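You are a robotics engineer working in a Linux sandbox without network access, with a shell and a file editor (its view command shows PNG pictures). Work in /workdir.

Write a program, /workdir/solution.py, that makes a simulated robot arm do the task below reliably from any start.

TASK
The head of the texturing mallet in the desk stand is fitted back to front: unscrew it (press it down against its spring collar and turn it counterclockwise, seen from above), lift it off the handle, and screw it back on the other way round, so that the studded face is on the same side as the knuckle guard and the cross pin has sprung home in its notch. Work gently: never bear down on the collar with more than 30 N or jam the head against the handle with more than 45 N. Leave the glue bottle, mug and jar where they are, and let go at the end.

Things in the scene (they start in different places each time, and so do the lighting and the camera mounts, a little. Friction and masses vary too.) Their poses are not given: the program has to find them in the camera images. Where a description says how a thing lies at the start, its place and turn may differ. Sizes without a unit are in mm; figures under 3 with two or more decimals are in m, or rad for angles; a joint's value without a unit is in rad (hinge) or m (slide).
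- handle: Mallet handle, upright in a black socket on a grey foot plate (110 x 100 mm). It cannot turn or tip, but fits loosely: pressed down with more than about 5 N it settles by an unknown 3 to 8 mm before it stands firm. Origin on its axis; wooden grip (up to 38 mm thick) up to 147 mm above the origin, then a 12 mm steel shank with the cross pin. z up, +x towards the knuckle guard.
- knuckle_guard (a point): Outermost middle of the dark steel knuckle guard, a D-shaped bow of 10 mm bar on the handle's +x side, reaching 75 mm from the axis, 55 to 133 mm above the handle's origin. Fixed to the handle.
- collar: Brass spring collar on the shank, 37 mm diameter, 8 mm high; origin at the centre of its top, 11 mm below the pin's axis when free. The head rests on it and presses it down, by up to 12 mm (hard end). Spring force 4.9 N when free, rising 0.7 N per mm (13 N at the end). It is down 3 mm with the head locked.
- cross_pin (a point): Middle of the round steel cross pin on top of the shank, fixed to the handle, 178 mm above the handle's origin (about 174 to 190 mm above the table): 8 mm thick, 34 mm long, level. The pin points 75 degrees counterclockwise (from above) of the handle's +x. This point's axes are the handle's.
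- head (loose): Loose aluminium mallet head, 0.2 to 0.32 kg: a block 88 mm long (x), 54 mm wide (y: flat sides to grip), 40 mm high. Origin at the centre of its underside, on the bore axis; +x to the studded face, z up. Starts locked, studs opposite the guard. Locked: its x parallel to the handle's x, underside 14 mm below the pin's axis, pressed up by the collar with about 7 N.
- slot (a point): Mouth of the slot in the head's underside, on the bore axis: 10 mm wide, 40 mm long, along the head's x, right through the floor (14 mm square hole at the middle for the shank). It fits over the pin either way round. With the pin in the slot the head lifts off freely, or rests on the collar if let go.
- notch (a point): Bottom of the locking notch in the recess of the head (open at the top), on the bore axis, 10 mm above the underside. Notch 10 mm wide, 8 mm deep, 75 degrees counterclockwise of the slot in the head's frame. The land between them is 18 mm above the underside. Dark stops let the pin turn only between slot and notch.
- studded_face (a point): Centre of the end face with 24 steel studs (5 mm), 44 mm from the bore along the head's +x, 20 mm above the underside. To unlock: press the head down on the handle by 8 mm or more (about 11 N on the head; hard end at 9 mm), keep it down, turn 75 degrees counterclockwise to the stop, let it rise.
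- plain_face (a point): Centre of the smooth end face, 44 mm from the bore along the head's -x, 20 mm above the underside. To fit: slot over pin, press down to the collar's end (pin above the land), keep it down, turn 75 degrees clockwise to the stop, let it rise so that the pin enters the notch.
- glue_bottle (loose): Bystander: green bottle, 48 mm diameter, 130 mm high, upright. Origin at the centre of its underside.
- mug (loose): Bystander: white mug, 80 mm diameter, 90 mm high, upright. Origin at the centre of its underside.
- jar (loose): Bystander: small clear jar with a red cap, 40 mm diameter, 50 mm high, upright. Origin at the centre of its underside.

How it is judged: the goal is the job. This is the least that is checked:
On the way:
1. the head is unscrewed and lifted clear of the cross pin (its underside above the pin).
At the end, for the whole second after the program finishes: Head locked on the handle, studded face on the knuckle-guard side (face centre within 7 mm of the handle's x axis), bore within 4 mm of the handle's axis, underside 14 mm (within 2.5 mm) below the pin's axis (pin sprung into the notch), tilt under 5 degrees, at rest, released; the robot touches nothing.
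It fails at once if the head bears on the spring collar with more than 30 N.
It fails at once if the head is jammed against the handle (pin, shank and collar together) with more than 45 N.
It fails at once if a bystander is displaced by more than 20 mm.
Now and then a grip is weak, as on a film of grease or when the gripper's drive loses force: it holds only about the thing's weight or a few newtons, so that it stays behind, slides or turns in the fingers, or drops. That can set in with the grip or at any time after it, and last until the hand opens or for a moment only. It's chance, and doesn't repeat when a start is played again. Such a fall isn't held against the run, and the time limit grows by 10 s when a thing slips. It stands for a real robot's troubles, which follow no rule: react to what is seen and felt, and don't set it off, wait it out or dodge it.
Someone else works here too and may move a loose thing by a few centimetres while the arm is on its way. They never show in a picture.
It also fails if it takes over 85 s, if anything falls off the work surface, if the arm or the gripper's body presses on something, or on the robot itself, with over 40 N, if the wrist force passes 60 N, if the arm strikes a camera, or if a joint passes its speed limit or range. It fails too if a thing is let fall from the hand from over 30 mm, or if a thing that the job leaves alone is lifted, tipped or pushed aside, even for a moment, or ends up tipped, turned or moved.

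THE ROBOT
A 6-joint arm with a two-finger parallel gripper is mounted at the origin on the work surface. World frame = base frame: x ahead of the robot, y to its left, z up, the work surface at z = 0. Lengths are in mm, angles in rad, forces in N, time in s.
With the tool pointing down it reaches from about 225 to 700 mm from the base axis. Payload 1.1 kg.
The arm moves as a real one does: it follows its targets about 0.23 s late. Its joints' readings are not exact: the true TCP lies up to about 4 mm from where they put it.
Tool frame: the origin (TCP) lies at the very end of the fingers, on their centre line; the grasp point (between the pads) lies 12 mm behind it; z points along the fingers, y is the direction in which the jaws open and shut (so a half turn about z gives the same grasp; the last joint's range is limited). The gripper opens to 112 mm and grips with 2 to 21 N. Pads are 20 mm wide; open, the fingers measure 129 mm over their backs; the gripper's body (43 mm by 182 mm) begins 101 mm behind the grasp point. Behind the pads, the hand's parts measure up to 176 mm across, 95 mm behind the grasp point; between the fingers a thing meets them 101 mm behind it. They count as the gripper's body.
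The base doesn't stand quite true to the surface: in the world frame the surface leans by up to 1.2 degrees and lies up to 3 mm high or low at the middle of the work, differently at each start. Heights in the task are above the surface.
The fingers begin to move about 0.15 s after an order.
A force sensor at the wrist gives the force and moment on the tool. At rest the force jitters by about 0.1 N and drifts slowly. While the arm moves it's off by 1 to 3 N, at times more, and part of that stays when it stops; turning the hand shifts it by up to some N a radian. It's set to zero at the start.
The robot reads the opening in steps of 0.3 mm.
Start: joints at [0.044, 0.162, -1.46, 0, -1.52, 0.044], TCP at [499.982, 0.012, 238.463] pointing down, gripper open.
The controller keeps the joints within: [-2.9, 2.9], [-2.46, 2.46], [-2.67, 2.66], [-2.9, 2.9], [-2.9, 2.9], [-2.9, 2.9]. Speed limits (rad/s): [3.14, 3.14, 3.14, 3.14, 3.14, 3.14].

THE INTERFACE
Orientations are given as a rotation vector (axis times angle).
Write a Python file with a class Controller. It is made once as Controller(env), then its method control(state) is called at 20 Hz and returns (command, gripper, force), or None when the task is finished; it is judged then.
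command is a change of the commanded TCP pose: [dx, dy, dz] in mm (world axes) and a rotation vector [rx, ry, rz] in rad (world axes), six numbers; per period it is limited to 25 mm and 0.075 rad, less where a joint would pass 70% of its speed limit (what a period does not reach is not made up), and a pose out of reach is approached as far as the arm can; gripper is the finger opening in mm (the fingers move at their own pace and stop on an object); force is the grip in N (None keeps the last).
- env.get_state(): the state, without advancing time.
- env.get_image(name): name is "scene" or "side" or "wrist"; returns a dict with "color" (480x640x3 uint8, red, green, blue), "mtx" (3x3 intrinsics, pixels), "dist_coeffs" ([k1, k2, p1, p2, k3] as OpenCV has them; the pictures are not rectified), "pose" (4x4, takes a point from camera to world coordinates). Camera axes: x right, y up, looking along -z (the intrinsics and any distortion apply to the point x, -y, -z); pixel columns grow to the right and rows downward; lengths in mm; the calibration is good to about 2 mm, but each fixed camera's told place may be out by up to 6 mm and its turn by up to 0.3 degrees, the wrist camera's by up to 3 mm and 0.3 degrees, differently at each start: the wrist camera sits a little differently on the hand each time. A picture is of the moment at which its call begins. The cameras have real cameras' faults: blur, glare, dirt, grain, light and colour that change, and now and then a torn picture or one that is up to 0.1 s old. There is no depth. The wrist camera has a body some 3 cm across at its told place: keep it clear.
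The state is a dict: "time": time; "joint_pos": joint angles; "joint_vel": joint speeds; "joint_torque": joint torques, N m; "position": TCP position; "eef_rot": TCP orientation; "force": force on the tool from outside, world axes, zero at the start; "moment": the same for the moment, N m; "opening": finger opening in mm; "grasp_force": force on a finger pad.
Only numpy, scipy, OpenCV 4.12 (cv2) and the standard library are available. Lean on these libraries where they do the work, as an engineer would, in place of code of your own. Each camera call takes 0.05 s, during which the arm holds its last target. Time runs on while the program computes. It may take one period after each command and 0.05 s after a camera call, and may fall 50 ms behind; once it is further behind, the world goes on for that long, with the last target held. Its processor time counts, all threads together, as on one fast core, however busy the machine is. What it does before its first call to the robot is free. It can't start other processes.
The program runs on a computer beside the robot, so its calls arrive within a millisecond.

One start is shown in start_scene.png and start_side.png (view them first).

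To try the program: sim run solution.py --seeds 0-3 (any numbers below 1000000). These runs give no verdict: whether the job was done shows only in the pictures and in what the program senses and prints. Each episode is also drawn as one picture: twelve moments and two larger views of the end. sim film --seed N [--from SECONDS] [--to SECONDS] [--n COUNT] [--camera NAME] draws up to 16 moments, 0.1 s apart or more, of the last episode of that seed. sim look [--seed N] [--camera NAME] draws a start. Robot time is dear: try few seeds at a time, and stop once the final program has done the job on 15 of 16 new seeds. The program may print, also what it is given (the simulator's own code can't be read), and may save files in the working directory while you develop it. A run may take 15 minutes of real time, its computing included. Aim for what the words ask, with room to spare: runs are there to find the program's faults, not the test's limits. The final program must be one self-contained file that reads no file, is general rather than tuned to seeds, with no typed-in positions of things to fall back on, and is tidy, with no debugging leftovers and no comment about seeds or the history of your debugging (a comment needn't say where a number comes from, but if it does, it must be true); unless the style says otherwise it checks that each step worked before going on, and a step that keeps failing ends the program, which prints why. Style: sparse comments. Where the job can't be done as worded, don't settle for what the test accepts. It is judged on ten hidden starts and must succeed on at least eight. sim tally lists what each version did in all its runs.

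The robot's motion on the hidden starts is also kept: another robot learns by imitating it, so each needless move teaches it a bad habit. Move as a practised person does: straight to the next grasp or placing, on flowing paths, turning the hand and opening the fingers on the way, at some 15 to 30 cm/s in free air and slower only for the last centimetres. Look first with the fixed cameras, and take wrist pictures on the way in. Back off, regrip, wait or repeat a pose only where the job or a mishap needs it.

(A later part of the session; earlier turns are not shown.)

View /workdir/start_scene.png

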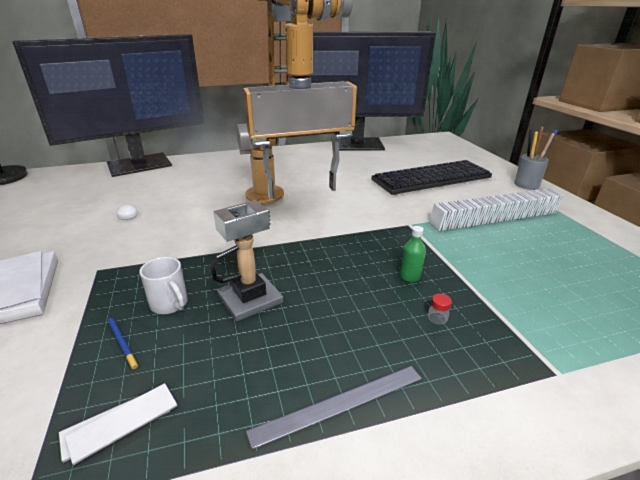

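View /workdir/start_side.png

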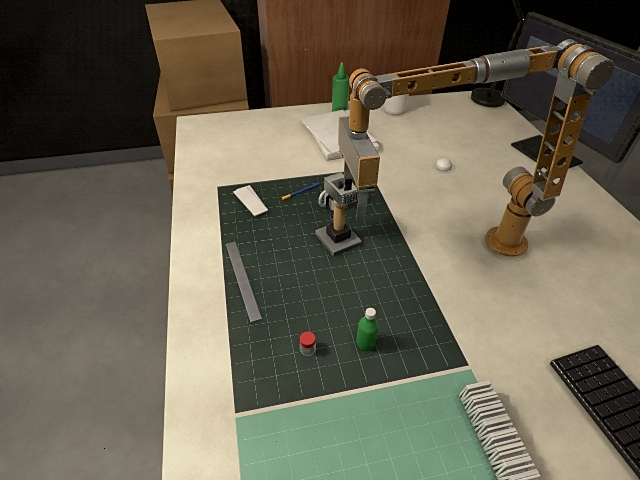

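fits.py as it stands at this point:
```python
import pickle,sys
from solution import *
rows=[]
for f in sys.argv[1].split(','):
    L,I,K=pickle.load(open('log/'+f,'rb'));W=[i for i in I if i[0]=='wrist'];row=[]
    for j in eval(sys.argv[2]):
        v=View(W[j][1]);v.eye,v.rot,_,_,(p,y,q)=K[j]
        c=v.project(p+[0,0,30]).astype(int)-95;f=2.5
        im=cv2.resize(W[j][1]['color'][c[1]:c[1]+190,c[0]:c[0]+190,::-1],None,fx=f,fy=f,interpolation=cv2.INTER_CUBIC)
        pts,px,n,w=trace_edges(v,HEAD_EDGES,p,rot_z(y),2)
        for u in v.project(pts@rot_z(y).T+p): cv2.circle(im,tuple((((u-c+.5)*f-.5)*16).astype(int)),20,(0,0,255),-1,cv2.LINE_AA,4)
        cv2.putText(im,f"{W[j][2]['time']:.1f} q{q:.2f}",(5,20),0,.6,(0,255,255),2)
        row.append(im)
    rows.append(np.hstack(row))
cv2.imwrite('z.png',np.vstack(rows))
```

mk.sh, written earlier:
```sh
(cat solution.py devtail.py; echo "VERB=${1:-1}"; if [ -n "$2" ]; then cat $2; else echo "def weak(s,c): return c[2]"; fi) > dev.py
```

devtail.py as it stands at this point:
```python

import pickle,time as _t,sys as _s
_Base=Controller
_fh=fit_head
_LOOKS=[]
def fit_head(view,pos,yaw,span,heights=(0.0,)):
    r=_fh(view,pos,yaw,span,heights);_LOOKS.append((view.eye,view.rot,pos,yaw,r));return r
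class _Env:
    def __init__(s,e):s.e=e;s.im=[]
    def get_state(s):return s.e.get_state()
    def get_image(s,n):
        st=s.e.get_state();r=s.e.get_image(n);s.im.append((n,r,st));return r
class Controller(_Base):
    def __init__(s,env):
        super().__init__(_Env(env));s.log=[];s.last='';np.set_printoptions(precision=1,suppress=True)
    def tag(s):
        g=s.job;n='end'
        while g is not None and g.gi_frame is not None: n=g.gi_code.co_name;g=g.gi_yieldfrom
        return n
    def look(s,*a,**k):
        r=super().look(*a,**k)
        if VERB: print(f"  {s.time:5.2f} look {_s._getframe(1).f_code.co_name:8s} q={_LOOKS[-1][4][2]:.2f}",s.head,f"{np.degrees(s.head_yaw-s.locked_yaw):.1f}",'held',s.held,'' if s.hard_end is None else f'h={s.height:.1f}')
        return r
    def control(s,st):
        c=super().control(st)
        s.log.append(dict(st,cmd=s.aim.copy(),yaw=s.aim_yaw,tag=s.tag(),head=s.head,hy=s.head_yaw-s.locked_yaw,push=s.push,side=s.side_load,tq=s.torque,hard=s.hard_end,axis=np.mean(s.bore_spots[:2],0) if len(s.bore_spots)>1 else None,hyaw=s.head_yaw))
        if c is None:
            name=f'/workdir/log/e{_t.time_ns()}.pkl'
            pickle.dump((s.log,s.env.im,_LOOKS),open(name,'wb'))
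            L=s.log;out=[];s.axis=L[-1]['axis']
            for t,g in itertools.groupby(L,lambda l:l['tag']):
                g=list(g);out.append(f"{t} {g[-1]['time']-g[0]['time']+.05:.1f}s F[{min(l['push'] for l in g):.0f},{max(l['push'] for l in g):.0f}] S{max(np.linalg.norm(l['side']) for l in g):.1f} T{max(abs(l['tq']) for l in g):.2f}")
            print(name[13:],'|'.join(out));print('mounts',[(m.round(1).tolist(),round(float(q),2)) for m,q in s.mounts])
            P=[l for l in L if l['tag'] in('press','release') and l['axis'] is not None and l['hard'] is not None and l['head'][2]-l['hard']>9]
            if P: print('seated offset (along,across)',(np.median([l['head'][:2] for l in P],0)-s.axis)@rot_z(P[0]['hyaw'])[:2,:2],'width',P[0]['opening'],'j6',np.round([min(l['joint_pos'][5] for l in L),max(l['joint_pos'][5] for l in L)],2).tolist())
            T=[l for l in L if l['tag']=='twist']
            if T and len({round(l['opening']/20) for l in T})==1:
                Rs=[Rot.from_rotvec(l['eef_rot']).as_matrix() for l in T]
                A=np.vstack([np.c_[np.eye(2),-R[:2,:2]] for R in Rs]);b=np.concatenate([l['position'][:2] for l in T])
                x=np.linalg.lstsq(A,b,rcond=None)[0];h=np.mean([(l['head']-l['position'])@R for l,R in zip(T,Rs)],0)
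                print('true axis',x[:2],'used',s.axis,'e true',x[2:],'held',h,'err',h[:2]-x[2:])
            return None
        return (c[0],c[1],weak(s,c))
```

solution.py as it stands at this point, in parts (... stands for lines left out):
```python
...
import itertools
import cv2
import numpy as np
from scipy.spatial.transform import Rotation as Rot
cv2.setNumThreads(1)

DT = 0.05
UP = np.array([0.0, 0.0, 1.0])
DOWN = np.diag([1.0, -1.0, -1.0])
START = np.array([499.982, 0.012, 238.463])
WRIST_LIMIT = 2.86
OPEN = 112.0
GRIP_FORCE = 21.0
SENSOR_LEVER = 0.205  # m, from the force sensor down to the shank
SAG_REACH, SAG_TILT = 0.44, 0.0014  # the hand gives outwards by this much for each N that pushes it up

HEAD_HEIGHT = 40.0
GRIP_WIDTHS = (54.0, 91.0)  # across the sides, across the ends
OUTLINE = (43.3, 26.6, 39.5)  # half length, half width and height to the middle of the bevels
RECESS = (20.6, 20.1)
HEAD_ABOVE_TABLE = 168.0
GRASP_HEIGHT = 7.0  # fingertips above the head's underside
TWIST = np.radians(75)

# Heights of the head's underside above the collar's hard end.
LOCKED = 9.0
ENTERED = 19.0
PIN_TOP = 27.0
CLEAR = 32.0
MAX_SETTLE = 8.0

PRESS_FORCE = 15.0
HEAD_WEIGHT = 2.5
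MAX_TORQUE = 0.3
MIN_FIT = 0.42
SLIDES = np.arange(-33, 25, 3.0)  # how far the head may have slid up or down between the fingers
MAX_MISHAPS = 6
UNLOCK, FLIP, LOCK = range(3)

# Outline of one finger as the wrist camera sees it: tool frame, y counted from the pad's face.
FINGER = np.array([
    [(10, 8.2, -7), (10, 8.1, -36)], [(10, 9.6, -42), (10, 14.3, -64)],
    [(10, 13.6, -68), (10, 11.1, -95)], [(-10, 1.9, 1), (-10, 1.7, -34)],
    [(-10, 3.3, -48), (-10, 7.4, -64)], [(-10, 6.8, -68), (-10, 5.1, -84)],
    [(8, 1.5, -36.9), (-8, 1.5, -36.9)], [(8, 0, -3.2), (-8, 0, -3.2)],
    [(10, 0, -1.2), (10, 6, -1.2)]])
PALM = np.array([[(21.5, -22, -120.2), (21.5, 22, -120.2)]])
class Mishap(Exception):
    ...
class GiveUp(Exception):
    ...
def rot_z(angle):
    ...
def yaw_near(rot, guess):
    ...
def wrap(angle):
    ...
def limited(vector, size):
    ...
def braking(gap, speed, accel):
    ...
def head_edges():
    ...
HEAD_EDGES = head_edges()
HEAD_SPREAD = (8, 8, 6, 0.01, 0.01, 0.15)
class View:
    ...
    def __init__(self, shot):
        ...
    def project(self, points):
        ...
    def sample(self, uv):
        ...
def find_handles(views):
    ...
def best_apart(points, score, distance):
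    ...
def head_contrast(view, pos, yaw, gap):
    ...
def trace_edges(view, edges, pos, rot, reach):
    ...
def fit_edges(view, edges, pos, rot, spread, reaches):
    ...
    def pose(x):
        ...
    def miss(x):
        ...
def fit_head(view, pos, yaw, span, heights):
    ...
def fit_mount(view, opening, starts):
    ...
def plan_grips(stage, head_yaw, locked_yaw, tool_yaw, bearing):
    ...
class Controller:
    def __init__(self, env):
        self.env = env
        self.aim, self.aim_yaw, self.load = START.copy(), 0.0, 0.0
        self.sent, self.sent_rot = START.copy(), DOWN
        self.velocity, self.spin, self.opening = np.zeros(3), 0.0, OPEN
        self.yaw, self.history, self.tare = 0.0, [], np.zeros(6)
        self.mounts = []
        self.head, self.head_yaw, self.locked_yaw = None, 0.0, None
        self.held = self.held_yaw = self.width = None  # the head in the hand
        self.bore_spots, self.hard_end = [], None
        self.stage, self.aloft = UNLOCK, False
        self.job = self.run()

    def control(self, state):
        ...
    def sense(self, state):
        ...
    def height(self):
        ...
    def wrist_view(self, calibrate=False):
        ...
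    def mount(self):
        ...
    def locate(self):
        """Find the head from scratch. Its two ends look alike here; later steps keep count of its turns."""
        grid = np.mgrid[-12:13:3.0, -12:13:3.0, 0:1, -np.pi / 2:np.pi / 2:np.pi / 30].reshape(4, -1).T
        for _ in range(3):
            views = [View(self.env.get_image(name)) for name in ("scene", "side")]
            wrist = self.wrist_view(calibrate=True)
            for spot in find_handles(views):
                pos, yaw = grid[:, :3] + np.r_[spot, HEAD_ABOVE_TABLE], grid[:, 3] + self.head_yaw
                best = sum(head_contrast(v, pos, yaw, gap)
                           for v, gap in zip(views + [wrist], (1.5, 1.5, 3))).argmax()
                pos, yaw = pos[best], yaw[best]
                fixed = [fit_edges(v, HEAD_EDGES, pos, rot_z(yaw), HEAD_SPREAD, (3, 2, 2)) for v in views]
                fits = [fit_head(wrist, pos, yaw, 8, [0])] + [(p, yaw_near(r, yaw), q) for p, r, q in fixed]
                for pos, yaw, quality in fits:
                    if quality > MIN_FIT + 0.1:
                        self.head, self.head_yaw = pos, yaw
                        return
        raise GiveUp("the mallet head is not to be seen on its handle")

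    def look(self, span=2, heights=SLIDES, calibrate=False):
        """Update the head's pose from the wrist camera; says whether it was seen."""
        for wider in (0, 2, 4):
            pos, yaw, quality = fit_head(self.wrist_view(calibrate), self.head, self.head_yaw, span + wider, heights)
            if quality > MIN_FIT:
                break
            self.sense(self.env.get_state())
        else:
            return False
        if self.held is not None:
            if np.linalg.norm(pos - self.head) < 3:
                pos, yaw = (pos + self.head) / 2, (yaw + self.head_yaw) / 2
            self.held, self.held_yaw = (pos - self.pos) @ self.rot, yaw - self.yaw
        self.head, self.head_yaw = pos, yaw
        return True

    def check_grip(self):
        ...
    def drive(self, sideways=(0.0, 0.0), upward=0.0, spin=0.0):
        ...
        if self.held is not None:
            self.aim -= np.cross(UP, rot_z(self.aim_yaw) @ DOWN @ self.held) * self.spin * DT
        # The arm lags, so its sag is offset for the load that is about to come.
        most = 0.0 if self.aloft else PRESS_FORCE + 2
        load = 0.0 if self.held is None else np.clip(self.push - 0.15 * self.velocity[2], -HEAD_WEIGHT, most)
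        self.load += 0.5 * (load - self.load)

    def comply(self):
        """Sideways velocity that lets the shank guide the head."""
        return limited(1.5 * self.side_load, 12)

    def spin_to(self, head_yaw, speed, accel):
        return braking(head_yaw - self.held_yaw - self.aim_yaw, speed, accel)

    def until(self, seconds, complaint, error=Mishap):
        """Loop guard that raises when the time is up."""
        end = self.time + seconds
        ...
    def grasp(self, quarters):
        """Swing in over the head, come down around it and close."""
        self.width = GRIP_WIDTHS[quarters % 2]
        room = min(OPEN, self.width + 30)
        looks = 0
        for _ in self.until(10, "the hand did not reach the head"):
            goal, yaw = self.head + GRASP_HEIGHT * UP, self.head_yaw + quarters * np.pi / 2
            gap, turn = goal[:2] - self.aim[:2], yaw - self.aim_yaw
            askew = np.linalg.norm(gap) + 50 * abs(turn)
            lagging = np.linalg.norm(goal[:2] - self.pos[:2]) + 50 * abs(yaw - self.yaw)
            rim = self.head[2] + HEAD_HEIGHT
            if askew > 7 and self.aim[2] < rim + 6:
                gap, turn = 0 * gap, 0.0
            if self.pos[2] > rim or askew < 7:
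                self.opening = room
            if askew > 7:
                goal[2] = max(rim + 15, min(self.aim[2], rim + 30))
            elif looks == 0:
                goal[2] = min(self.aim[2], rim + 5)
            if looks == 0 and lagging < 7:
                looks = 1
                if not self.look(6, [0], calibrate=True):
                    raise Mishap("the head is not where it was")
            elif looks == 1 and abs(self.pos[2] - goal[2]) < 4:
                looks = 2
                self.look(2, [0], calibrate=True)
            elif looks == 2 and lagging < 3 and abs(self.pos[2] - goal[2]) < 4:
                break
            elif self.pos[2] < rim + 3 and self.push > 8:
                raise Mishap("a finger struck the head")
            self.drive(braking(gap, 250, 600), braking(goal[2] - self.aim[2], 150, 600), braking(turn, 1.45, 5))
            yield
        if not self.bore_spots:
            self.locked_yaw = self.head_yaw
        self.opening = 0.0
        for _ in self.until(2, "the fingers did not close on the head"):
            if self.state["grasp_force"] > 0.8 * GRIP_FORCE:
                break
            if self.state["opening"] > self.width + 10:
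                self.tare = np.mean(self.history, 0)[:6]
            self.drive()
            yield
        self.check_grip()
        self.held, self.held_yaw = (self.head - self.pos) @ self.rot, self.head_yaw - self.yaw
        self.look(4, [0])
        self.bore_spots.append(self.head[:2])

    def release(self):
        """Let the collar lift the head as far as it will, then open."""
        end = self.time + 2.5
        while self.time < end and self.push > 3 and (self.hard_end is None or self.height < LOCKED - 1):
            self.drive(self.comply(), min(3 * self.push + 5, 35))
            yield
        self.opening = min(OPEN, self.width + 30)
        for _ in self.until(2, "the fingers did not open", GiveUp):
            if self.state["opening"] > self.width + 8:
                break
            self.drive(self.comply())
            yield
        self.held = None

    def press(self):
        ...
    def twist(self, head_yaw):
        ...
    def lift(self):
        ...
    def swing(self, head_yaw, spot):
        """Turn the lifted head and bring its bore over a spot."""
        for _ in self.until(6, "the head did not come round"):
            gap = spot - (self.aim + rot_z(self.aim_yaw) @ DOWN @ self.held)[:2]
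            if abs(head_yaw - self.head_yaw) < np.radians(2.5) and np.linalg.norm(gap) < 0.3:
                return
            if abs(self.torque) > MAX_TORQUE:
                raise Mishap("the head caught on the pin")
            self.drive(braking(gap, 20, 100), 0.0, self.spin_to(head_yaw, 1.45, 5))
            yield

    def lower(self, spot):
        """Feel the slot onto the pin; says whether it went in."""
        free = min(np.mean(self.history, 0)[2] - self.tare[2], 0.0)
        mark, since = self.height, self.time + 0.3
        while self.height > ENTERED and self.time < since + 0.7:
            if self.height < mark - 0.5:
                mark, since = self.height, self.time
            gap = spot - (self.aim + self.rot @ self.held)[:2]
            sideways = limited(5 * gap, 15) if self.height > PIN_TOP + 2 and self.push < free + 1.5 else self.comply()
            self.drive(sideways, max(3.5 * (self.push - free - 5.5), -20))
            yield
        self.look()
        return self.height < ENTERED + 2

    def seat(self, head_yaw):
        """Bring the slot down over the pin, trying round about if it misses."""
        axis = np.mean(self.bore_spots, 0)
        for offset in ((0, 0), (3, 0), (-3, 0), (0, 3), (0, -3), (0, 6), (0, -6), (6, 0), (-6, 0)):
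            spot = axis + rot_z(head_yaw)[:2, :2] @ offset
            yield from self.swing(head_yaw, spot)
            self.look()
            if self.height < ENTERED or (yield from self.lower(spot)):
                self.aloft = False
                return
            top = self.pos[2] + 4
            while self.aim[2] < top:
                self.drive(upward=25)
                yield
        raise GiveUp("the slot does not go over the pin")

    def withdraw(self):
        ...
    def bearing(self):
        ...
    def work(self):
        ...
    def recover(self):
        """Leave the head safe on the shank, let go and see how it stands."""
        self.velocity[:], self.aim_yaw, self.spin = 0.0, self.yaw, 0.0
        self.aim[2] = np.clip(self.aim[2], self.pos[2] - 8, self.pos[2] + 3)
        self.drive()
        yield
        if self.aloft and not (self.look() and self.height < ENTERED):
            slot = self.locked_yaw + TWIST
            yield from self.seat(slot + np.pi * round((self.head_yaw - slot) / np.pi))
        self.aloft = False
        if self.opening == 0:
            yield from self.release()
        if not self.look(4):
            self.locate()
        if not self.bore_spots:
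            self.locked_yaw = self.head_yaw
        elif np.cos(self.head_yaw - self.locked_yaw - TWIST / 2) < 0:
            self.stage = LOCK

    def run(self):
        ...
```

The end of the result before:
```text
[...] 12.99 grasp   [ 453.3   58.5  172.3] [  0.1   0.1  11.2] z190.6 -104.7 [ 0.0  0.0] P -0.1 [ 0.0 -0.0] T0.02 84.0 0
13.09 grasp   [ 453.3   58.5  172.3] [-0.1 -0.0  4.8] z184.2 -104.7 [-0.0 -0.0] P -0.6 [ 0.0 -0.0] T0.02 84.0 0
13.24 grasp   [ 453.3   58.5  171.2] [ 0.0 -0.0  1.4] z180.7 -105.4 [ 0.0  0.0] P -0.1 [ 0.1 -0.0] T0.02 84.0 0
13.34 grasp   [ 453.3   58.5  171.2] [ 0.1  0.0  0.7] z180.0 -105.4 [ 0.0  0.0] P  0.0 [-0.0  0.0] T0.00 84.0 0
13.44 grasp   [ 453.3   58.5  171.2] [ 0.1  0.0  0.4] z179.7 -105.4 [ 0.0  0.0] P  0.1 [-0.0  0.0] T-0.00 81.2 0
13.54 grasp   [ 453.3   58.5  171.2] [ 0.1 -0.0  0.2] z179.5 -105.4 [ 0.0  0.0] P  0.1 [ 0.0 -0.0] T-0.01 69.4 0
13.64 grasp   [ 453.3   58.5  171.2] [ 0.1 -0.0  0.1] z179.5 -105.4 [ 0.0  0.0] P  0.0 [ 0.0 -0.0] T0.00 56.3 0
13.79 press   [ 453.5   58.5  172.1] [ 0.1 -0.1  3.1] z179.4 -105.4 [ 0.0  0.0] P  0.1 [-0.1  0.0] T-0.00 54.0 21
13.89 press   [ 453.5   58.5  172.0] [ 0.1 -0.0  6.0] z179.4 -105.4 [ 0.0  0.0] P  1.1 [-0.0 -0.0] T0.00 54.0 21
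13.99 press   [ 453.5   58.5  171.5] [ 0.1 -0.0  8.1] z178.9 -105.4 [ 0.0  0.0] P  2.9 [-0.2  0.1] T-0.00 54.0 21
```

```bash
cd /workdir; python3 - <<'E'
s=open('solution.py').read()
def rep(a,b):
    global s
    assert s.count(a)==1,a
    s=s.replace(a,b)
def between(a,b,new):
    global s
    i=s.index(a);j=s.index(b,i)
    s=s[:i]+new+s[j:]
rep("MIN_FIT = 0.42","MIN_FIT = 0.5");rep("MIN_FIT + 0.1","MIN_FIT")
rep("LOCKED = 9.0\n","LOCKED = 9.0\nRESTING = 12.0\n")
between("    def comply","    def spin_to",'''    def gap_to(self, spot):
        return spot - (self.aim + rot_z(self.aim_yaw) @ DOWN @ self.held)[:2]

    def comply(self, tether=1.5):
        """Sideways velocity that lets the shank guide the head without wandering far."""
        if self.held is None:
            return np.zeros(2)
        return limited(1.5 * self.side_load + tether * self.gap_to(self.anchor), 12)

''')
rep("self.bore_spots, self.hard_end = [], None","self.bore_spots, self.anchor, self.hard_end = [], None, None")
rep("        self.bore_spots.append(self.head[:2])\n","        self.anchor = self.head[:2]\n        self.bore_spots.append(self.anchor)\n")
rep("gap = spot - (self.aim + rot_z(self.aim_yaw) @ DOWN @ self.held)[:2]","gap = self.gap_to(spot)")
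between("            gap = spot - (self.aim + self.rot","            self.drive(sideways",'''            touching = self.height < PIN_TOP + 2 or self.push > free + 1.5
            sideways = self.comply(0) if touching else limited(5 * self.gap_to(spot), 15)
''')
rep("                self.aloft = False\n                return","                self.aloft, self.anchor = False, self.head[:2]\n                return")
rep('''        """Let the collar lift the head as far as it will, then open."""
        end = self.time + 2.5
''','''        """Set the head down on the collar, or let the collar lift it as far as it will, then open."""
        end = self.time + 2.5
        while self.time < end and self.hard_end is not None and self.height > RESTING + 1.5 and self.push < 1:
            self.drive(self.comply(), -15)
            yield
''')
s=s.replace("self.width + 30","self.width + FINGER_ROOM")
rep("OPEN = 112.0\n","OPEN = 112.0\nFINGER_ROOM = 28.0\n")
open('solution.py','w').write(s)
s=open('devtail.py').read()
rep("        c=super().control(st)\n","        if getattr(s,'mask',False) and s.opening==0 and st['opening']<s.width+2.4: st=dict(st,grasp_force=21.)\n        c=super().control(st)\n")
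rep("return (c[0],c[1],weak(s,c))","return (c[0],*weak(s,c))")
open('devtail.py','w').write(s)
E
sed -i 's/return c\[2\]"/return c[1:]"/' mk.sh
cat > weak.tpl <<'E'
def weak(s,c):
    if not hasattr(s,'ws'): s.ws=0;s.seen={}
    key=(s.tag(),s.stage);s.seen.setdefault(key,s.time)
    if s.ws==0 and key==(TAG,STG) and s.time>=s.seen[key]+DELAY: s.ws=1;s.t0=s.time;print('weak at',s.time)
    if s.ws==1 and (c[1]>0 or s.time>s.t0+DUR): s.ws=2
    s.mask=s.ws==1
    if s.ws==1: return (s.width+.5 if DROP else c[1]),2
    return c[1:]
E
cat > wk.sh <<'E'
(cat weak.tpl; echo "TAG,STG,DELAY,DUR,DROP='$1',$2,$3,$4,$5") > w.py; sh mk.sh ${7:-0} w.py; cp dev.py dev_weak.py; echo "== $*"; sim run dev_weak.py --seeds $6 | grep -v -e mounts -e drawn -e '^1 run' -e printed
E
sh wk.sh press 0 0.1 99 0 12; sh wk.sh twist 0 0.7 99 0 13; sh wk.sh lift 1 0.5 99 1 14;  sh wk.sh swing 1 1.0 99 1 15 1
```

```text
== press 0 0.1 99 0 12
seed 12: ran (19.73 s, 0.13 s of it while the program computed)
  peaks (forces smoothed over 0.04 s; joint_speed as a share of its limit): {'wrist_N': 16.89, 'joint_speed': 0.53}
    weak at 2.8833
    3.7 s: the fingers slid down the head
    Done: the head is locked the other way round.
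    e1799224692063036249.pkl grasp 2.8s F[-1,1] S0.6 T0.03|press 0.9s F[-0,5] S4.6 T0.01|recover 0.1s F[4,4] S4.5 T0.01|release 0.4s F[2,4] S4.5 T0.01|grasp 1.2s F[-1,0] S0.9 T0.01|press 1.4s F[-2,13] S1.9 T0.01|twist 1.7s F[14,18] S1.0 T0.06|lift 1.4s F[-4,17] S2.8 T0.09|swing 2.6s F[-4,-2] S0.2 T0.02|lower 1.1s F[-3,-2] S0.4 T0.01|press 1.3s F[-3,13] S1.9 T0.05|twist 1.6s F[14,16] S2.0 T0.06|release 1.2s F[-2,16] S5.2 T0.04|withdraw 0.8s F[-1,1] S0.4 T0.02|end 0.1s F[0,0] S0.2 T0.01
    seated offset (along,across) [ 0.7 -1.4] width 54.01599999999999 j6 [-2.77, 1.68]
    true axis [507.2  80.6] used [506.8  79.8] e true [ 0.2 -0.7] held [0.4 0.3 7.3] err [0.1 1. ]
== twist 0 0.7 99 0 13
seed 13: ran (19.99 s, 0.14 s of it while the program computed)
  peaks (forces smoothed over 0.04 s; joint_speed as a share of its limit): {'wrist_N': 18.03, 'joint_speed': 0.55}
    weak at 4.7417
    4.8 s: the head rose in the fingers
    Done: the head is locked the other way round.
    e1799224721875387693.pkl grasp 2.8s F[-1,1] S0.6 T0.04|press 1.2s F[0,13] S1.0 T0.01|twist 0.8s F[14,16] S0.7 T0.06|recover 0.1s F[8,8] S2.3 T0.03|release 0.2s F[2,8] S4.4 T0.04|grasp 1.8s F[-1,2] S0.2 T0.02|press 0.6s F[0,13] S2.2 T0.01|twist 1.2s F[14,17] S2.3 T0.06|lift 1.2s F[-4,16] S1.9 T0.04|swing 2.6s F[-4,-2] S0.1 T0.05|lower 1.1s F[-3,-2] S2.7 T0.05|press 1.3s F[-2,13] S2.4 T0.06|twist 1.7s F[14,18] S3.3 T0.18|release 1.1s F[-2,18] S3.1 T0.18|withdraw 0.7s F[-1,0] S0.1 T0.05|end 0.1s F[0,0] S0.0 T0.04
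    seated offset (along,across) [-0.5 -1.2] width 54.01599999999999 j6 [-2.81, 1.62]
    true axis [473.5  84.5] used [473.3  84.3] e true [-0.6  0.2] held [-0.1  0.2  6.4] err [0.5 0.1]
== lift 1 0.5 99 1 14
seed 14: ran (19.19 s, 0.14 s of it while the program computed)
  peaks (forces smoothed over 0.04 s; joint_speed as a share of its limit): {'wrist_N': 17.57, 'joint_speed': 0.47}
    weak at 5.9917
    6.8 s: the head stayed behind
    Done: the head is locked the other way round.
    e1799224755002780727.pkl grasp 2.3s F[-1,1] S0.4 T0.02|press 1.5s F[0,13] S1.7 T0.03|twist 1.7s F[14,17] S1.3 T0.05|lift 1.3s F[-4,17] S1.0 T0.04|recover 0.1s F[-3,-3] S0.1 T0.00|release 0.4s F[-0,-0] S0.2 T0.01|grasp 1.1s F[-0,0] S0.1 T0.01|lift 0.7s F[-3,0] S0.4 T0.01|swing 2.6s F[-4,-2] S0.2 T0.02|lower 1.0s F[-3,-2] S0.1 T0.01|press 1.5s F[-3,13] S0.5 T0.03|twist 1.7s F[14,18] S1.0 T0.06|release 1.1s F[-1,17] S2.9 T0.05|withdraw 0.7s F[-1,0] S0.1 T0.01|end 0.1s F[-0,-0] S0.0 T0.01
    seated offset (along,across) [0.1 0. ] width 91.392 j6 [-2.05, 2.41]
    true axis [496.1  64.5] used [495.8  65.3] e true [-0.1  2.4] held [0.4 2.  6.8] err [ 0.5 -0.4]
== swing 1 1.0 99 1 15 1
seed 15: ran (18.07 s, 0.12 s of it while the program computed)
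  peaks (forces smoothed over 0.04 s; joint_speed as a share of its limit): {'wrist_N': 17.22, 'joint_speed': 0.61}
       1.57 look grasp    q=0.78 [528.7  72.4 168.8] -0.6 held None 
       2.27 look grasp    q=0.59 [529.2  73.1 169.4] -0.5 held None 
       2.83 look grasp    q=0.57 [529.2  72.9 169.1] -0.0 held [0.5 0.2 6.8] 
       6.08 look twist    q=0.55 [531.6  72.5 154.9] 74.8 held [ 0.7 -0.1  6.1] 
       7.38 look lift     q=0.62 [530.4  73.6 184.9] 74.5 held [ 1.3 -0.1  5.6] h=30.1
    weak at 8.375
       9.97 look seat     q=0.51 [536.7  70.7 173.8] -102.4 held [ 7.1  0.2 24.5] h=18.9
    10.6 s: the fingers slid down the head
      10.93 look recover  q=0.69 [529.1  73.8 167.8] -103.2 held None h=12.9
      10.93 look grasp    q=0.68 [528.8  73.9 167.7] -103.2 held None h=12.9
      11.07 look grasp    q=0.72 [528.9  73.8 167.8] -103.1 held None h=12.9
      11.62 look grasp    q=0.64 [529.1  73.6 167.8] -103.7 held [ 0.2 -0.1  6. ] h=12.9
      14.82 look twist    q=0.69 [527.8  72.6 156. ] -179.1 held [0.5 0.1 5.6] h=1.1
      16.73 look withdraw q=0.75 [527.8  72.9 164.9] -180.0 held None h=9.0
    Done: the head is locked the other way round.
    e1799224782405745580.pkl grasp 2.8s F[-1,1] S0.6 T0.04|press 1.5s F[-0,13] S2.0 T0.01|twist 1.8s F[13,16] S3.1 T0.06|lift 1.3s F[-3,15] S3.0 T0.05|swing 2.6s F[-3,0] S0.4 T0.07|press 0.6s F[0,2] S1.6 T0.03|recover 0.1s F[2,2] S1.7 T0.04|release 0.2s F[1,2] S1.9 T0.04|grasp 0.7s F[-0,0] S0.3 T0.03|press 1.4s F[-0,13] S1.7 T0.03|twist 1.8s F[14,17] S1.1 T0.06|release 1.2s F[-1,17] S2.5 T0.04|withdraw 0.8s F[-1,0] S0.4 T0.01|end 0.1s F[0,0] S0.1 T0.00
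    seated offset (along,across) [-0.8  0.1] width 54.528 j6 [-2.65, 1.81]
    true axis [529.5  72.8] used [529.8  72.7] e true [ 1.3 -0.2] held [0.4 0.  6.4] err [-0.9  0.3]
```

```bash
cd /workdir; python3 fits.py e1799224782405745580.pkl "[3,4,6,7]"; sim film --seed 15 --from 8.2 --to 11.2 --n 8 --camera wrist
```

View /workdir/z.png

```text
picture: /workdir/pics/part_0_15.png
```

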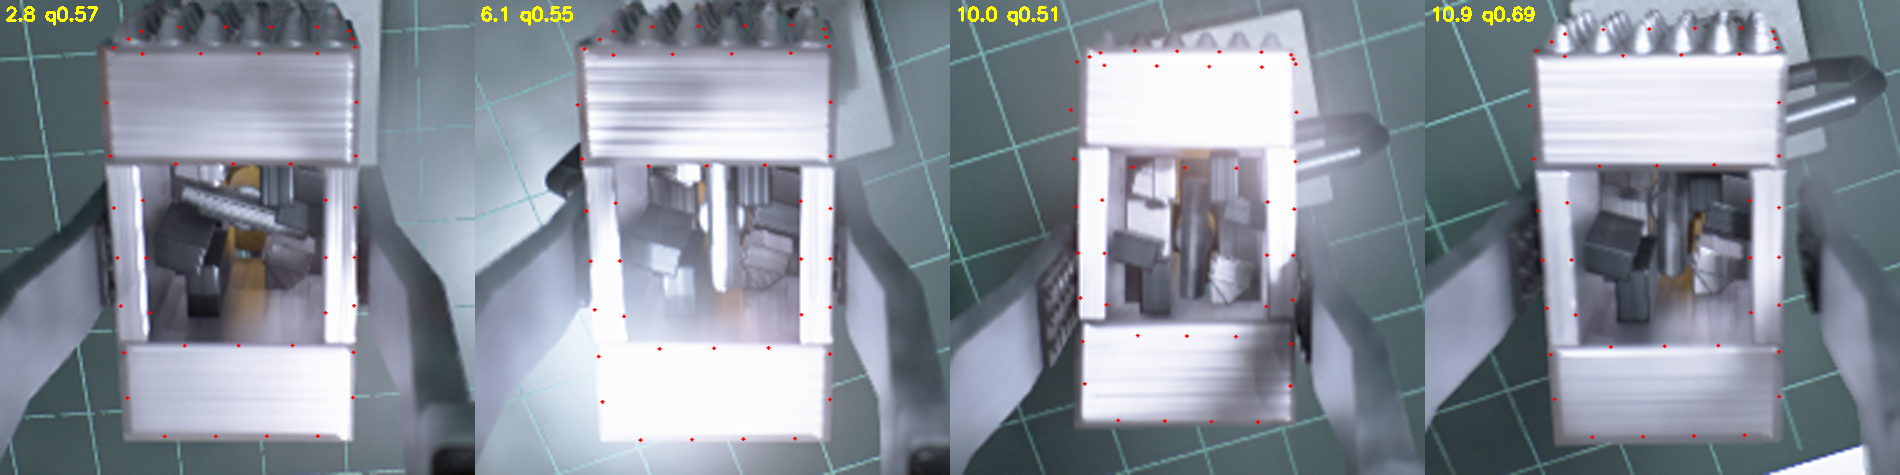

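```bash
cd /workdir; python3 - <<'E'
s=open('solution.py').read()
a='''            if quality > MIN_FIT:
                break
'''
assert s.count(a)==1
s=s.replace(a,'''            expected = np.linalg.norm(pos - self.head) < 3
            if quality > MIN_FIT - 0.1 * expected:
                break
''').replace('''            if np.linalg.norm(pos - self.head) < 3:
''','''            if expected:
''')
open('solution.py','w').write(s)
s=open('devtail.py').read()
s=s.replace("print('mounts',[(m.round(1).tolist(),round(float(q),2)) for m,q in s.mounts])","print('q',[round(float(k[4][2]),2) for k in _LOOKS],'mq',round(float(max(q for m,q in s.mounts)),2),'endh',s.hard_end and round(s.height,1),'gf',min(l['grasp_force'] for l in L if l['tag'] in ('press','twist','lift','swing','lower')),'hz',[round(float(z),0) for z in s.hz])")
s=s.replace("        if VERB:","        if s.held is not None: s.hz.append(s.held[2])\n        if VERB:").replace("s.log=[];","s.log=[];s.hz=[];")
open('devtail.py','w').write(s)
E
sh mk.sh 0; sim run dev.py --seeds 20-27 | grep -v -e drawn -e printed
```

```text
seed 20: ran (19.41 s, 0.21 s of it while the program computed)
  peaks (forces smoothed over 0.04 s; joint_speed as a share of its limit): {'wrist_N': 17.7, 'joint_speed': 0.47}
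    3.0 s: the fingers slid down the head
    Done: the head is locked the other way round.
    e1799224869375294675.pkl grasp 2.1s F[-0,1] S0.3 T0.02|press 0.9s F[0,4] S0.8 T0.01|recover 0.1s F[4,4] S0.7 T0.01|release 0.7s F[-1,4] S1.3 T0.01|grasp 1.0s F[-1,0] S0.0 T0.01|press 1.6s F[-1,13] S1.9 T0.04|twist 1.7s F[14,19] S2.2 T0.06|lift 1.3s F[-3,18] S1.5 T0.07|swing 2.6s F[-4,-2] S0.2 T0.04|lower 1.0s F[-3,-2] S0.2 T0.04|press 1.4s F[-3,13] S0.4 T0.03|twist 1.9s F[14,18] S1.4 T0.06|release 1.1s F[-1,17] S2.6 T0.05|withdraw 0.7s F[-1,1] S0.3 T0.01|end 0.1s F[-0,-0] S0.2 T0.00
    q [0.92, 0.86, 0.72, 0.69, 0.75, 0.71, 0.7, 0.69, 0.79, 0.77, 0.72, 0.71, 0.81, 0.91] mq 0.81 endh 7.8 gf 20.886496603488922 hz [6.0, 7.0, 7.0, 7.0, 7.0, 7.0, 7.0]
    seated offset (along,across) [-0.   0.1] width 91.136 j6 [-1.78, 2.67]
    true axis [513.2  -6.3] used [512.3  -5.9] e true [-0.6  2.3] held [-0.1  2.   7.3] err [ 0.4 -0.3]
seed 21: ran (42.15 s, 0.25 s of it while the program computed)
  peaks (forces smoothed over 0.04 s; joint_speed as a share of its limit): {'wrist_N': 16.38, 'joint_speed': 0.47}
    16.4 s: the pin has not sprung into the notch
    18.8 s: the fingers slid down the head
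    23.8 s: the pin has not sprung into the notch
    28.6 s: the pin has not sprung into the notch
    31.0 s: the fingers slid down the head
    35.9 s: the pin has not sprung into the notch
    Done: the head is locked the other way round.
    e1799224898335605799.pkl grasp 2.9s F[-1,1] S0.7 T0.02|press 1.6s F[-0,13] S1.1 T0.01|twist 1.7s F[14,17] S1.2 T0.04|lift 1.4s F[-4,16] S1.3 T0.06|swing 2.6s F[-4,-2] S0.2 T0.02|lower 1.1s F[-3,-1] S1.7 T0.02|press 1.6s F[-2,13] S2.7 T0.03|twist 1.8s F[14,17] S2.2 T0.05|release 1.1s F[1,16] S1.7 T0.04|withdraw 0.7s F[-1,0] S0.4 T0.01|recover 0.1s F[-0,-0] S0.1 T0.00|grasp 1.7s F[-1,1] S0.3 T0.01|press 0.6s F[-1,3] S1.9 T0.01|recover 0.1s F[3,3] S0.4 T0.00|release 0.2s F[2,3] S0.4 T0.01|grasp 1.2s F[-0,0] S0.6 T0.01|press 1.4s F[-0,13] S1.5 T0.01|twist 0.2s F[14,15] S1.6 T0.01|release 1.1s F[0,14] S1.2 T0.03|withdraw 0.8s F[-0,1] S0.2 T0.01|recover 0.1s F[-0,-0] S0.0 T0.00|grasp 1.4s F[-1,1] S0.7 T0.01|press 1.3s F[0,13] S1.2 T0.01|release 1.2s F[-3,15] S4.6 T0.01|withdraw 0.7s F[-1,0] S1.3 T0.00|recover 0.1s F[-0,-0] S0.0 T0.00|grasp 1.6s F[-0,1] S0.5 T0.01|press 0.6s F[-1,3] S1.1 T0.01|recover 0.1s F[2,2] S0.1 T0.01|release 0.9s F[-5,6] S4.6 T0.01|grasp 0.7s F[-0,0] S1.1 T0.01|press 1.4s F[-1,13] S1.7 T0.01|release 1.1s F[-0,14] S1.8 T0.01|withdraw 0.8s F[-1,1] S0.5 T0.01|recover 0.1s F[0,0] S0.1 T0.01|grasp 1.4s F[-0,1] S0.7 T0.01|press 1.3s F[0,13] S1.1 T0.01|release 1.2s F[-3,16] S4.2 T0.01|withdraw 0.7s F[-1,0] S1.2 T0.01|end 0.1s F[-0,-0] S0.0 T0.00
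    q [0.79, 0.73, 0.5, 0.6, 0.65, 0.67, 0.63, 0.68, 0.71, 0.68, 0.76, 0.72, 0.66, 0.66, 0.57, 0.66, 0.71, 0.67, 0.69, 0.69, 0.72, 0.73, 0.67, 0.66, 0.67, 0.75, 0.72, 0.76, 0.7, 0.71, 0.73, 0.68, 0.64, 0.63, 0.65, 0.71, 0.72, 0.73, 0.66, 0.67, 0.71, 0.73] mq 0.8 endh 5.2 gf 20.85662215948105 hz [6.0, 6.0, 6.0, 6.0, 6.0, 5.0, 6.0, 7.0, 7.0, 4.0, 4.0, 5.0, 6.0, 6.0, 4.0, 4.0]
    seated offset (along,across) [-0.2 -3.3] width 54.01599999999999 j6 [-2.83, 1.65]
    true axis [601.7   3.6] used [602.3   4.7] e true [-0.4 -0.4] held [0.7 0.4 5.8] err [1.2 0.8]
seed 22: ran (16.9 s, 0.2 s of it while the program computed)
  peaks (forces smoothed over 0.04 s; joint_speed as a share of its limit): {'wrist_N': 17.85, 'joint_speed': 0.49}
    Done: the head is locked the other way round.
    e1799224841318855018.pkl grasp 2.3s F[-1,1] S1.1 T0.01|press 1.5s F[1,13] S1.5 T0.01|twist 1.7s F[14,18] S2.4 T0.05|lift 1.3s F[-3,17] S1.4 T0.04|swing 2.6s F[-3,-1] S0.1 T0.03|lower 1.1s F[-3,-2] S0.1 T0.03|press 1.4s F[-2,13] S0.9 T0.03|twist 1.8s F[14,18] S2.1 T0.12|release 1.1s F[-1,17] S1.7 T0.12|withdraw 0.7s F[-1,1] S0.3 T0.03|end 0.1s F[0,0] S0.1 T0.02
    q [0.84, 0.87, 0.69, 0.71, 0.7, 0.7, 0.79, 0.78, 0.69, 0.82] mq 0.77 endh 8.3 gf 20.98303735256195 hz [8.0, 7.0, 7.0, 6.0, 6.0, 6.0]
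    seated offset (along,across) [0.  0.3] width 90.88 j6 [-2.03, 2.43]
    true axis [526.  -54.4] used [526.  -53.9] e true [-1.2  1.9] held [-0.2  1.6  6.9] err [ 1.  -0.4]
seed 23: ran (17.38 s, 0.18 s of it while the program computed)
  peaks (forces smoothed over 0.04 s; joint_speed as a share of its limit): {'wrist_N': 16.7, 'joint_speed': 0.47}
    Done: the head is locked the other way round.
    e1799224842107620863.pkl grasp 2.9s F[-0,1] S0.8 T0.07|press 1.5s F[-0,13] S2.0 T0.01|twist 1.6s F[14,17] S0.9 T0.05|lift 1.3s F[-4,17] S2.1 T0.07|swing 2.6s F[-4,-3] S0.2 T0.07|lower 1.0s F[-3,-2] S0.5 T0.03|press 1.5s F[-3,13] S0.5 T0.04|twist 1.7s F[14,16] S1.1 T0.09|release 1.1s F[-1,15] S4.3 T0.09|withdraw 0.7s F[-1,0] S0.2 T0.04|end 0.1s F[-0,-0] S0.1 T0.03
    q [0.54, 0.7, 0.7, 0.75, 0.64, 0.69, 0.44, 0.45, 0.44, 0.68, 0.68] mq 0.72 endh 11.0 gf 20.9355291724205 hz [7.0, 7.0, 7.0, 9.0, 10.0, 8.0]
    seated offset (along,across) [ 0.4 -1.3] width 54.01599999999999 j6 [-2.83, 1.64]
    true axis [561.6  25.1] used [561.1  24.9] e true [ 0.2 -0.5] held [-0.   0.4  8.2] err [-0.2  0.8]
seed 24: ran (26.16 s, 0.21 s of it while the program computed)
  peaks (forces smoothed over 0.04 s; joint_speed as a share of its limit): {'wrist_N': 18.33, 'joint_speed': 0.47}
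    Done: the head is locked the other way round.
    e1799224881182278519.pkl grasp 2.5s F[-1,1] S0.3 T0.02|press 1.4s F[-0,13] S1.8 T0.01|twist 1.7s F[14,17] S1.3 T0.05|lift 1.3s F[-4,17] S2.2 T0.04|swing 2.6s F[-4,-1] S0.6 T0.03|lower 1.4s F[-3,8] S1.8 T0.03|seat 0.2s F[4,5] S1.2 T0.02|swing 0.1s F[1,3] S1.5 T0.02|lower 1.0s F[-2,8] S1.9 T0.03|seat 0.5s F[4,8] S1.7 T0.02|swing 0.3s F[-3,2] S0.9 T0.03|lower 1.3s F[-3,9] S1.4 T0.03|seat 0.1s F[3,4] S0.9 T0.02|swing 0.3s F[-1,2] S1.1 T0.03|lower 1.0s F[-3,7] S0.4 T0.04|seat 0.5s F[1,7] S1.2 T0.03|swing 0.4s F[-3,-0] S0.9 T0.03|lower 1.2s F[-3,7] S0.4 T0.03|seat 0.3s F[2,5] S1.2 T0.03|swing 0.5s F[-3,1] S1.0 T0.03|lower 1.0s F[-3,-2] S0.6 T0.03|press 1.5s F[-3,13] S0.8 T0.03|twist 1.7s F[14,18] S2.6 T0.04|release 1.1s F[-0,18] S2.1 T0.04|withdraw 0.7s F[-1,1] S0.6 T0.04|end 0.1s F[0,0] S0.1 T0.01
    q [0.63, 0.6, 0.63, 0.64, 0.58, 0.53, 0.48, 0.46, 0.43, 0.46, 0.45, 0.43, 0.42, 0.46, 0.44, 0.45, 0.49, 0.45, 0.77, 0.69] mq 0.45 endh 10.1 gf 17.94138014316559 hz [9.0, 10.0, 11.0, 10.0, 9.0, 9.0, 9.0, 9.0, 8.0, 8.0, 9.0, 8.0, 8.0, 9.0, 9.0, 8.0]
    seated offset (along,across) [0.4 8.2] width 90.88 j6 [-1.93, 2.51]
    true axis [ 573.7 -121.5] used [ 574.5 -117. ] e true [-4.1  0.8] held [-0.3 -1.2  8.7] err [ 3.8 -2. ]
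seed 25: ran (16.57 s, 0.17 s of it while the program computed)
  peaks (forces smoothed over 0.04 s; joint_speed as a share of its limit): {'wrist_N': 17.86, 'joint_speed': 0.47}
    Done: the head is locked the other way round.
    e1799224868738036845.pkl grasp 2.3s F[-0,1] S0.9 T0.01|press 1.3s F[0,13] S1.0 T0.01|twist 1.7s F[14,18] S2.0 T0.06|lift 1.3s F[-4,18] S1.7 T0.04|swing 2.6s F[-4,-2] S0.4 T0.02|lower 1.1s F[-3,-3] S0.7 T0.01|press 1.4s F[-3,13] S1.3 T0.01|twist 1.7s F[14,18] S2.2 T0.09|release 1.1s F[-0,17] S1.7 T0.10|withdraw 0.8s F[-2,0] S0.1 T0.01|end 0.1s F[-0,-0] S0.1 T0.01
    q [0.79, 0.85, 0.77, 0.76, 0.8, 0.76, 0.7, 0.68, 0.8, 0.9] mq 0.71 endh 9.4 gf 20.983647108078003 hz [6.0, 7.0, 7.0, 7.0, 7.0, 7.0]
    seated offset (along,across) [-0.4  0.4] width 90.88 j6 [-1.75, 2.69]
    true axis [502.9 -90.4] used [503.3 -89.4] e true [-1.1  2.3] held [0.  1.7 6.9] err [ 1.1 -0.6]
seed 26: ran (16.86 s, 0.16 s of it while the program computed)
  peaks (forces smoothed over 0.04 s; joint_speed as a share of its limit): {'wrist_N': 17.29, 'joint_speed': 0.49}
    Done: the head is locked the other way round.
    e1799224894248357849.pkl grasp 2.3s F[-1,1] S0.3 T0.02|press 1.5s F[0,13] S0.8 T0.01|twist 1.6s F[14,18] S1.5 T0.06|lift 1.3s F[-3,17] S1.0 T0.04|swing 2.6s F[-5,-3] S0.1 T0.01|lower 1.1s F[-3,-2] S0.1 T0.01|press 1.4s F[-3,13] S0.8 T0.02|twist 1.8s F[14,16] S0.8 T0.07|release 1.2s F[-1,16] S2.9 T0.05|withdraw 0.7s F[-1,1] S0.2 T0.02|end 0.1s F[1,1] S0.0 T0.01
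    q [0.77, 0.73, 0.64, 0.68, 0.63, 0.68, 0.77, 0.74, 0.65, 0.76] mq 0.7 endh 10.2 gf 19.332968294620514 hz [7.0, 7.0, 7.0, 7.0, 7.0, 6.0]
    seated offset (along,across) [-0.1  0.2] width 90.88 j6 [-2.08, 2.37]
    true axis [539.6 -47.1] used [539.2 -46.9] e true [-0.   1.8] held [0.4 1.4 7. ] err [ 0.5 -0.4]
seed 27: ran (16.94 s, 0.19 s of it while the program computed)
  peaks (forces smoothed over 0.04 s; joint_speed as a share of its limit): {'wrist_N': 17.16, 'joint_speed': 0.47}
    Done: the head is locked the other way round.
    e1799224895411278501.pkl grasp 2.2s F[-0,1] S0.5 T0.03|press 1.7s F[0,13] S2.7 T0.03|twist 1.6s F[14,18] S1.9 T0.05|lift 1.3s F[-3,16] S1.9 T0.05|swing 2.6s F[-3,-1] S0.3 T0.02|lower 1.0s F[-2,-2] S0.3 T0.02|press 1.5s F[-2,13] S0.9 T0.02|twist 1.7s F[14,17] S1.9 T0.03|release 1.1s F[-1,17] S2.3 T0.07|withdraw 0.8s F[-1,1] S0.4 T0.02|end 0.1s F[-0,-0] S0.3 T0.00
    q [0.92, 0.74, 0.6, 0.6, 0.77, 0.77, 0.7, 0.77, 0.75, 0.81] mq 0.69 endh 8.9 gf 19.183562099933624 hz [6.0, 6.0, 6.0, 6.0, 7.0, 7.0]
    seated offset (along,across) [ 0.2 -0.2] width 90.88 j6 [-1.59, 2.86]
    true axis [562.  -37.1] used [562.5 -37.7] e true [0.7 0.6] held [0.7 1.6 6.5] err [-0.  1.]
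8 run
```

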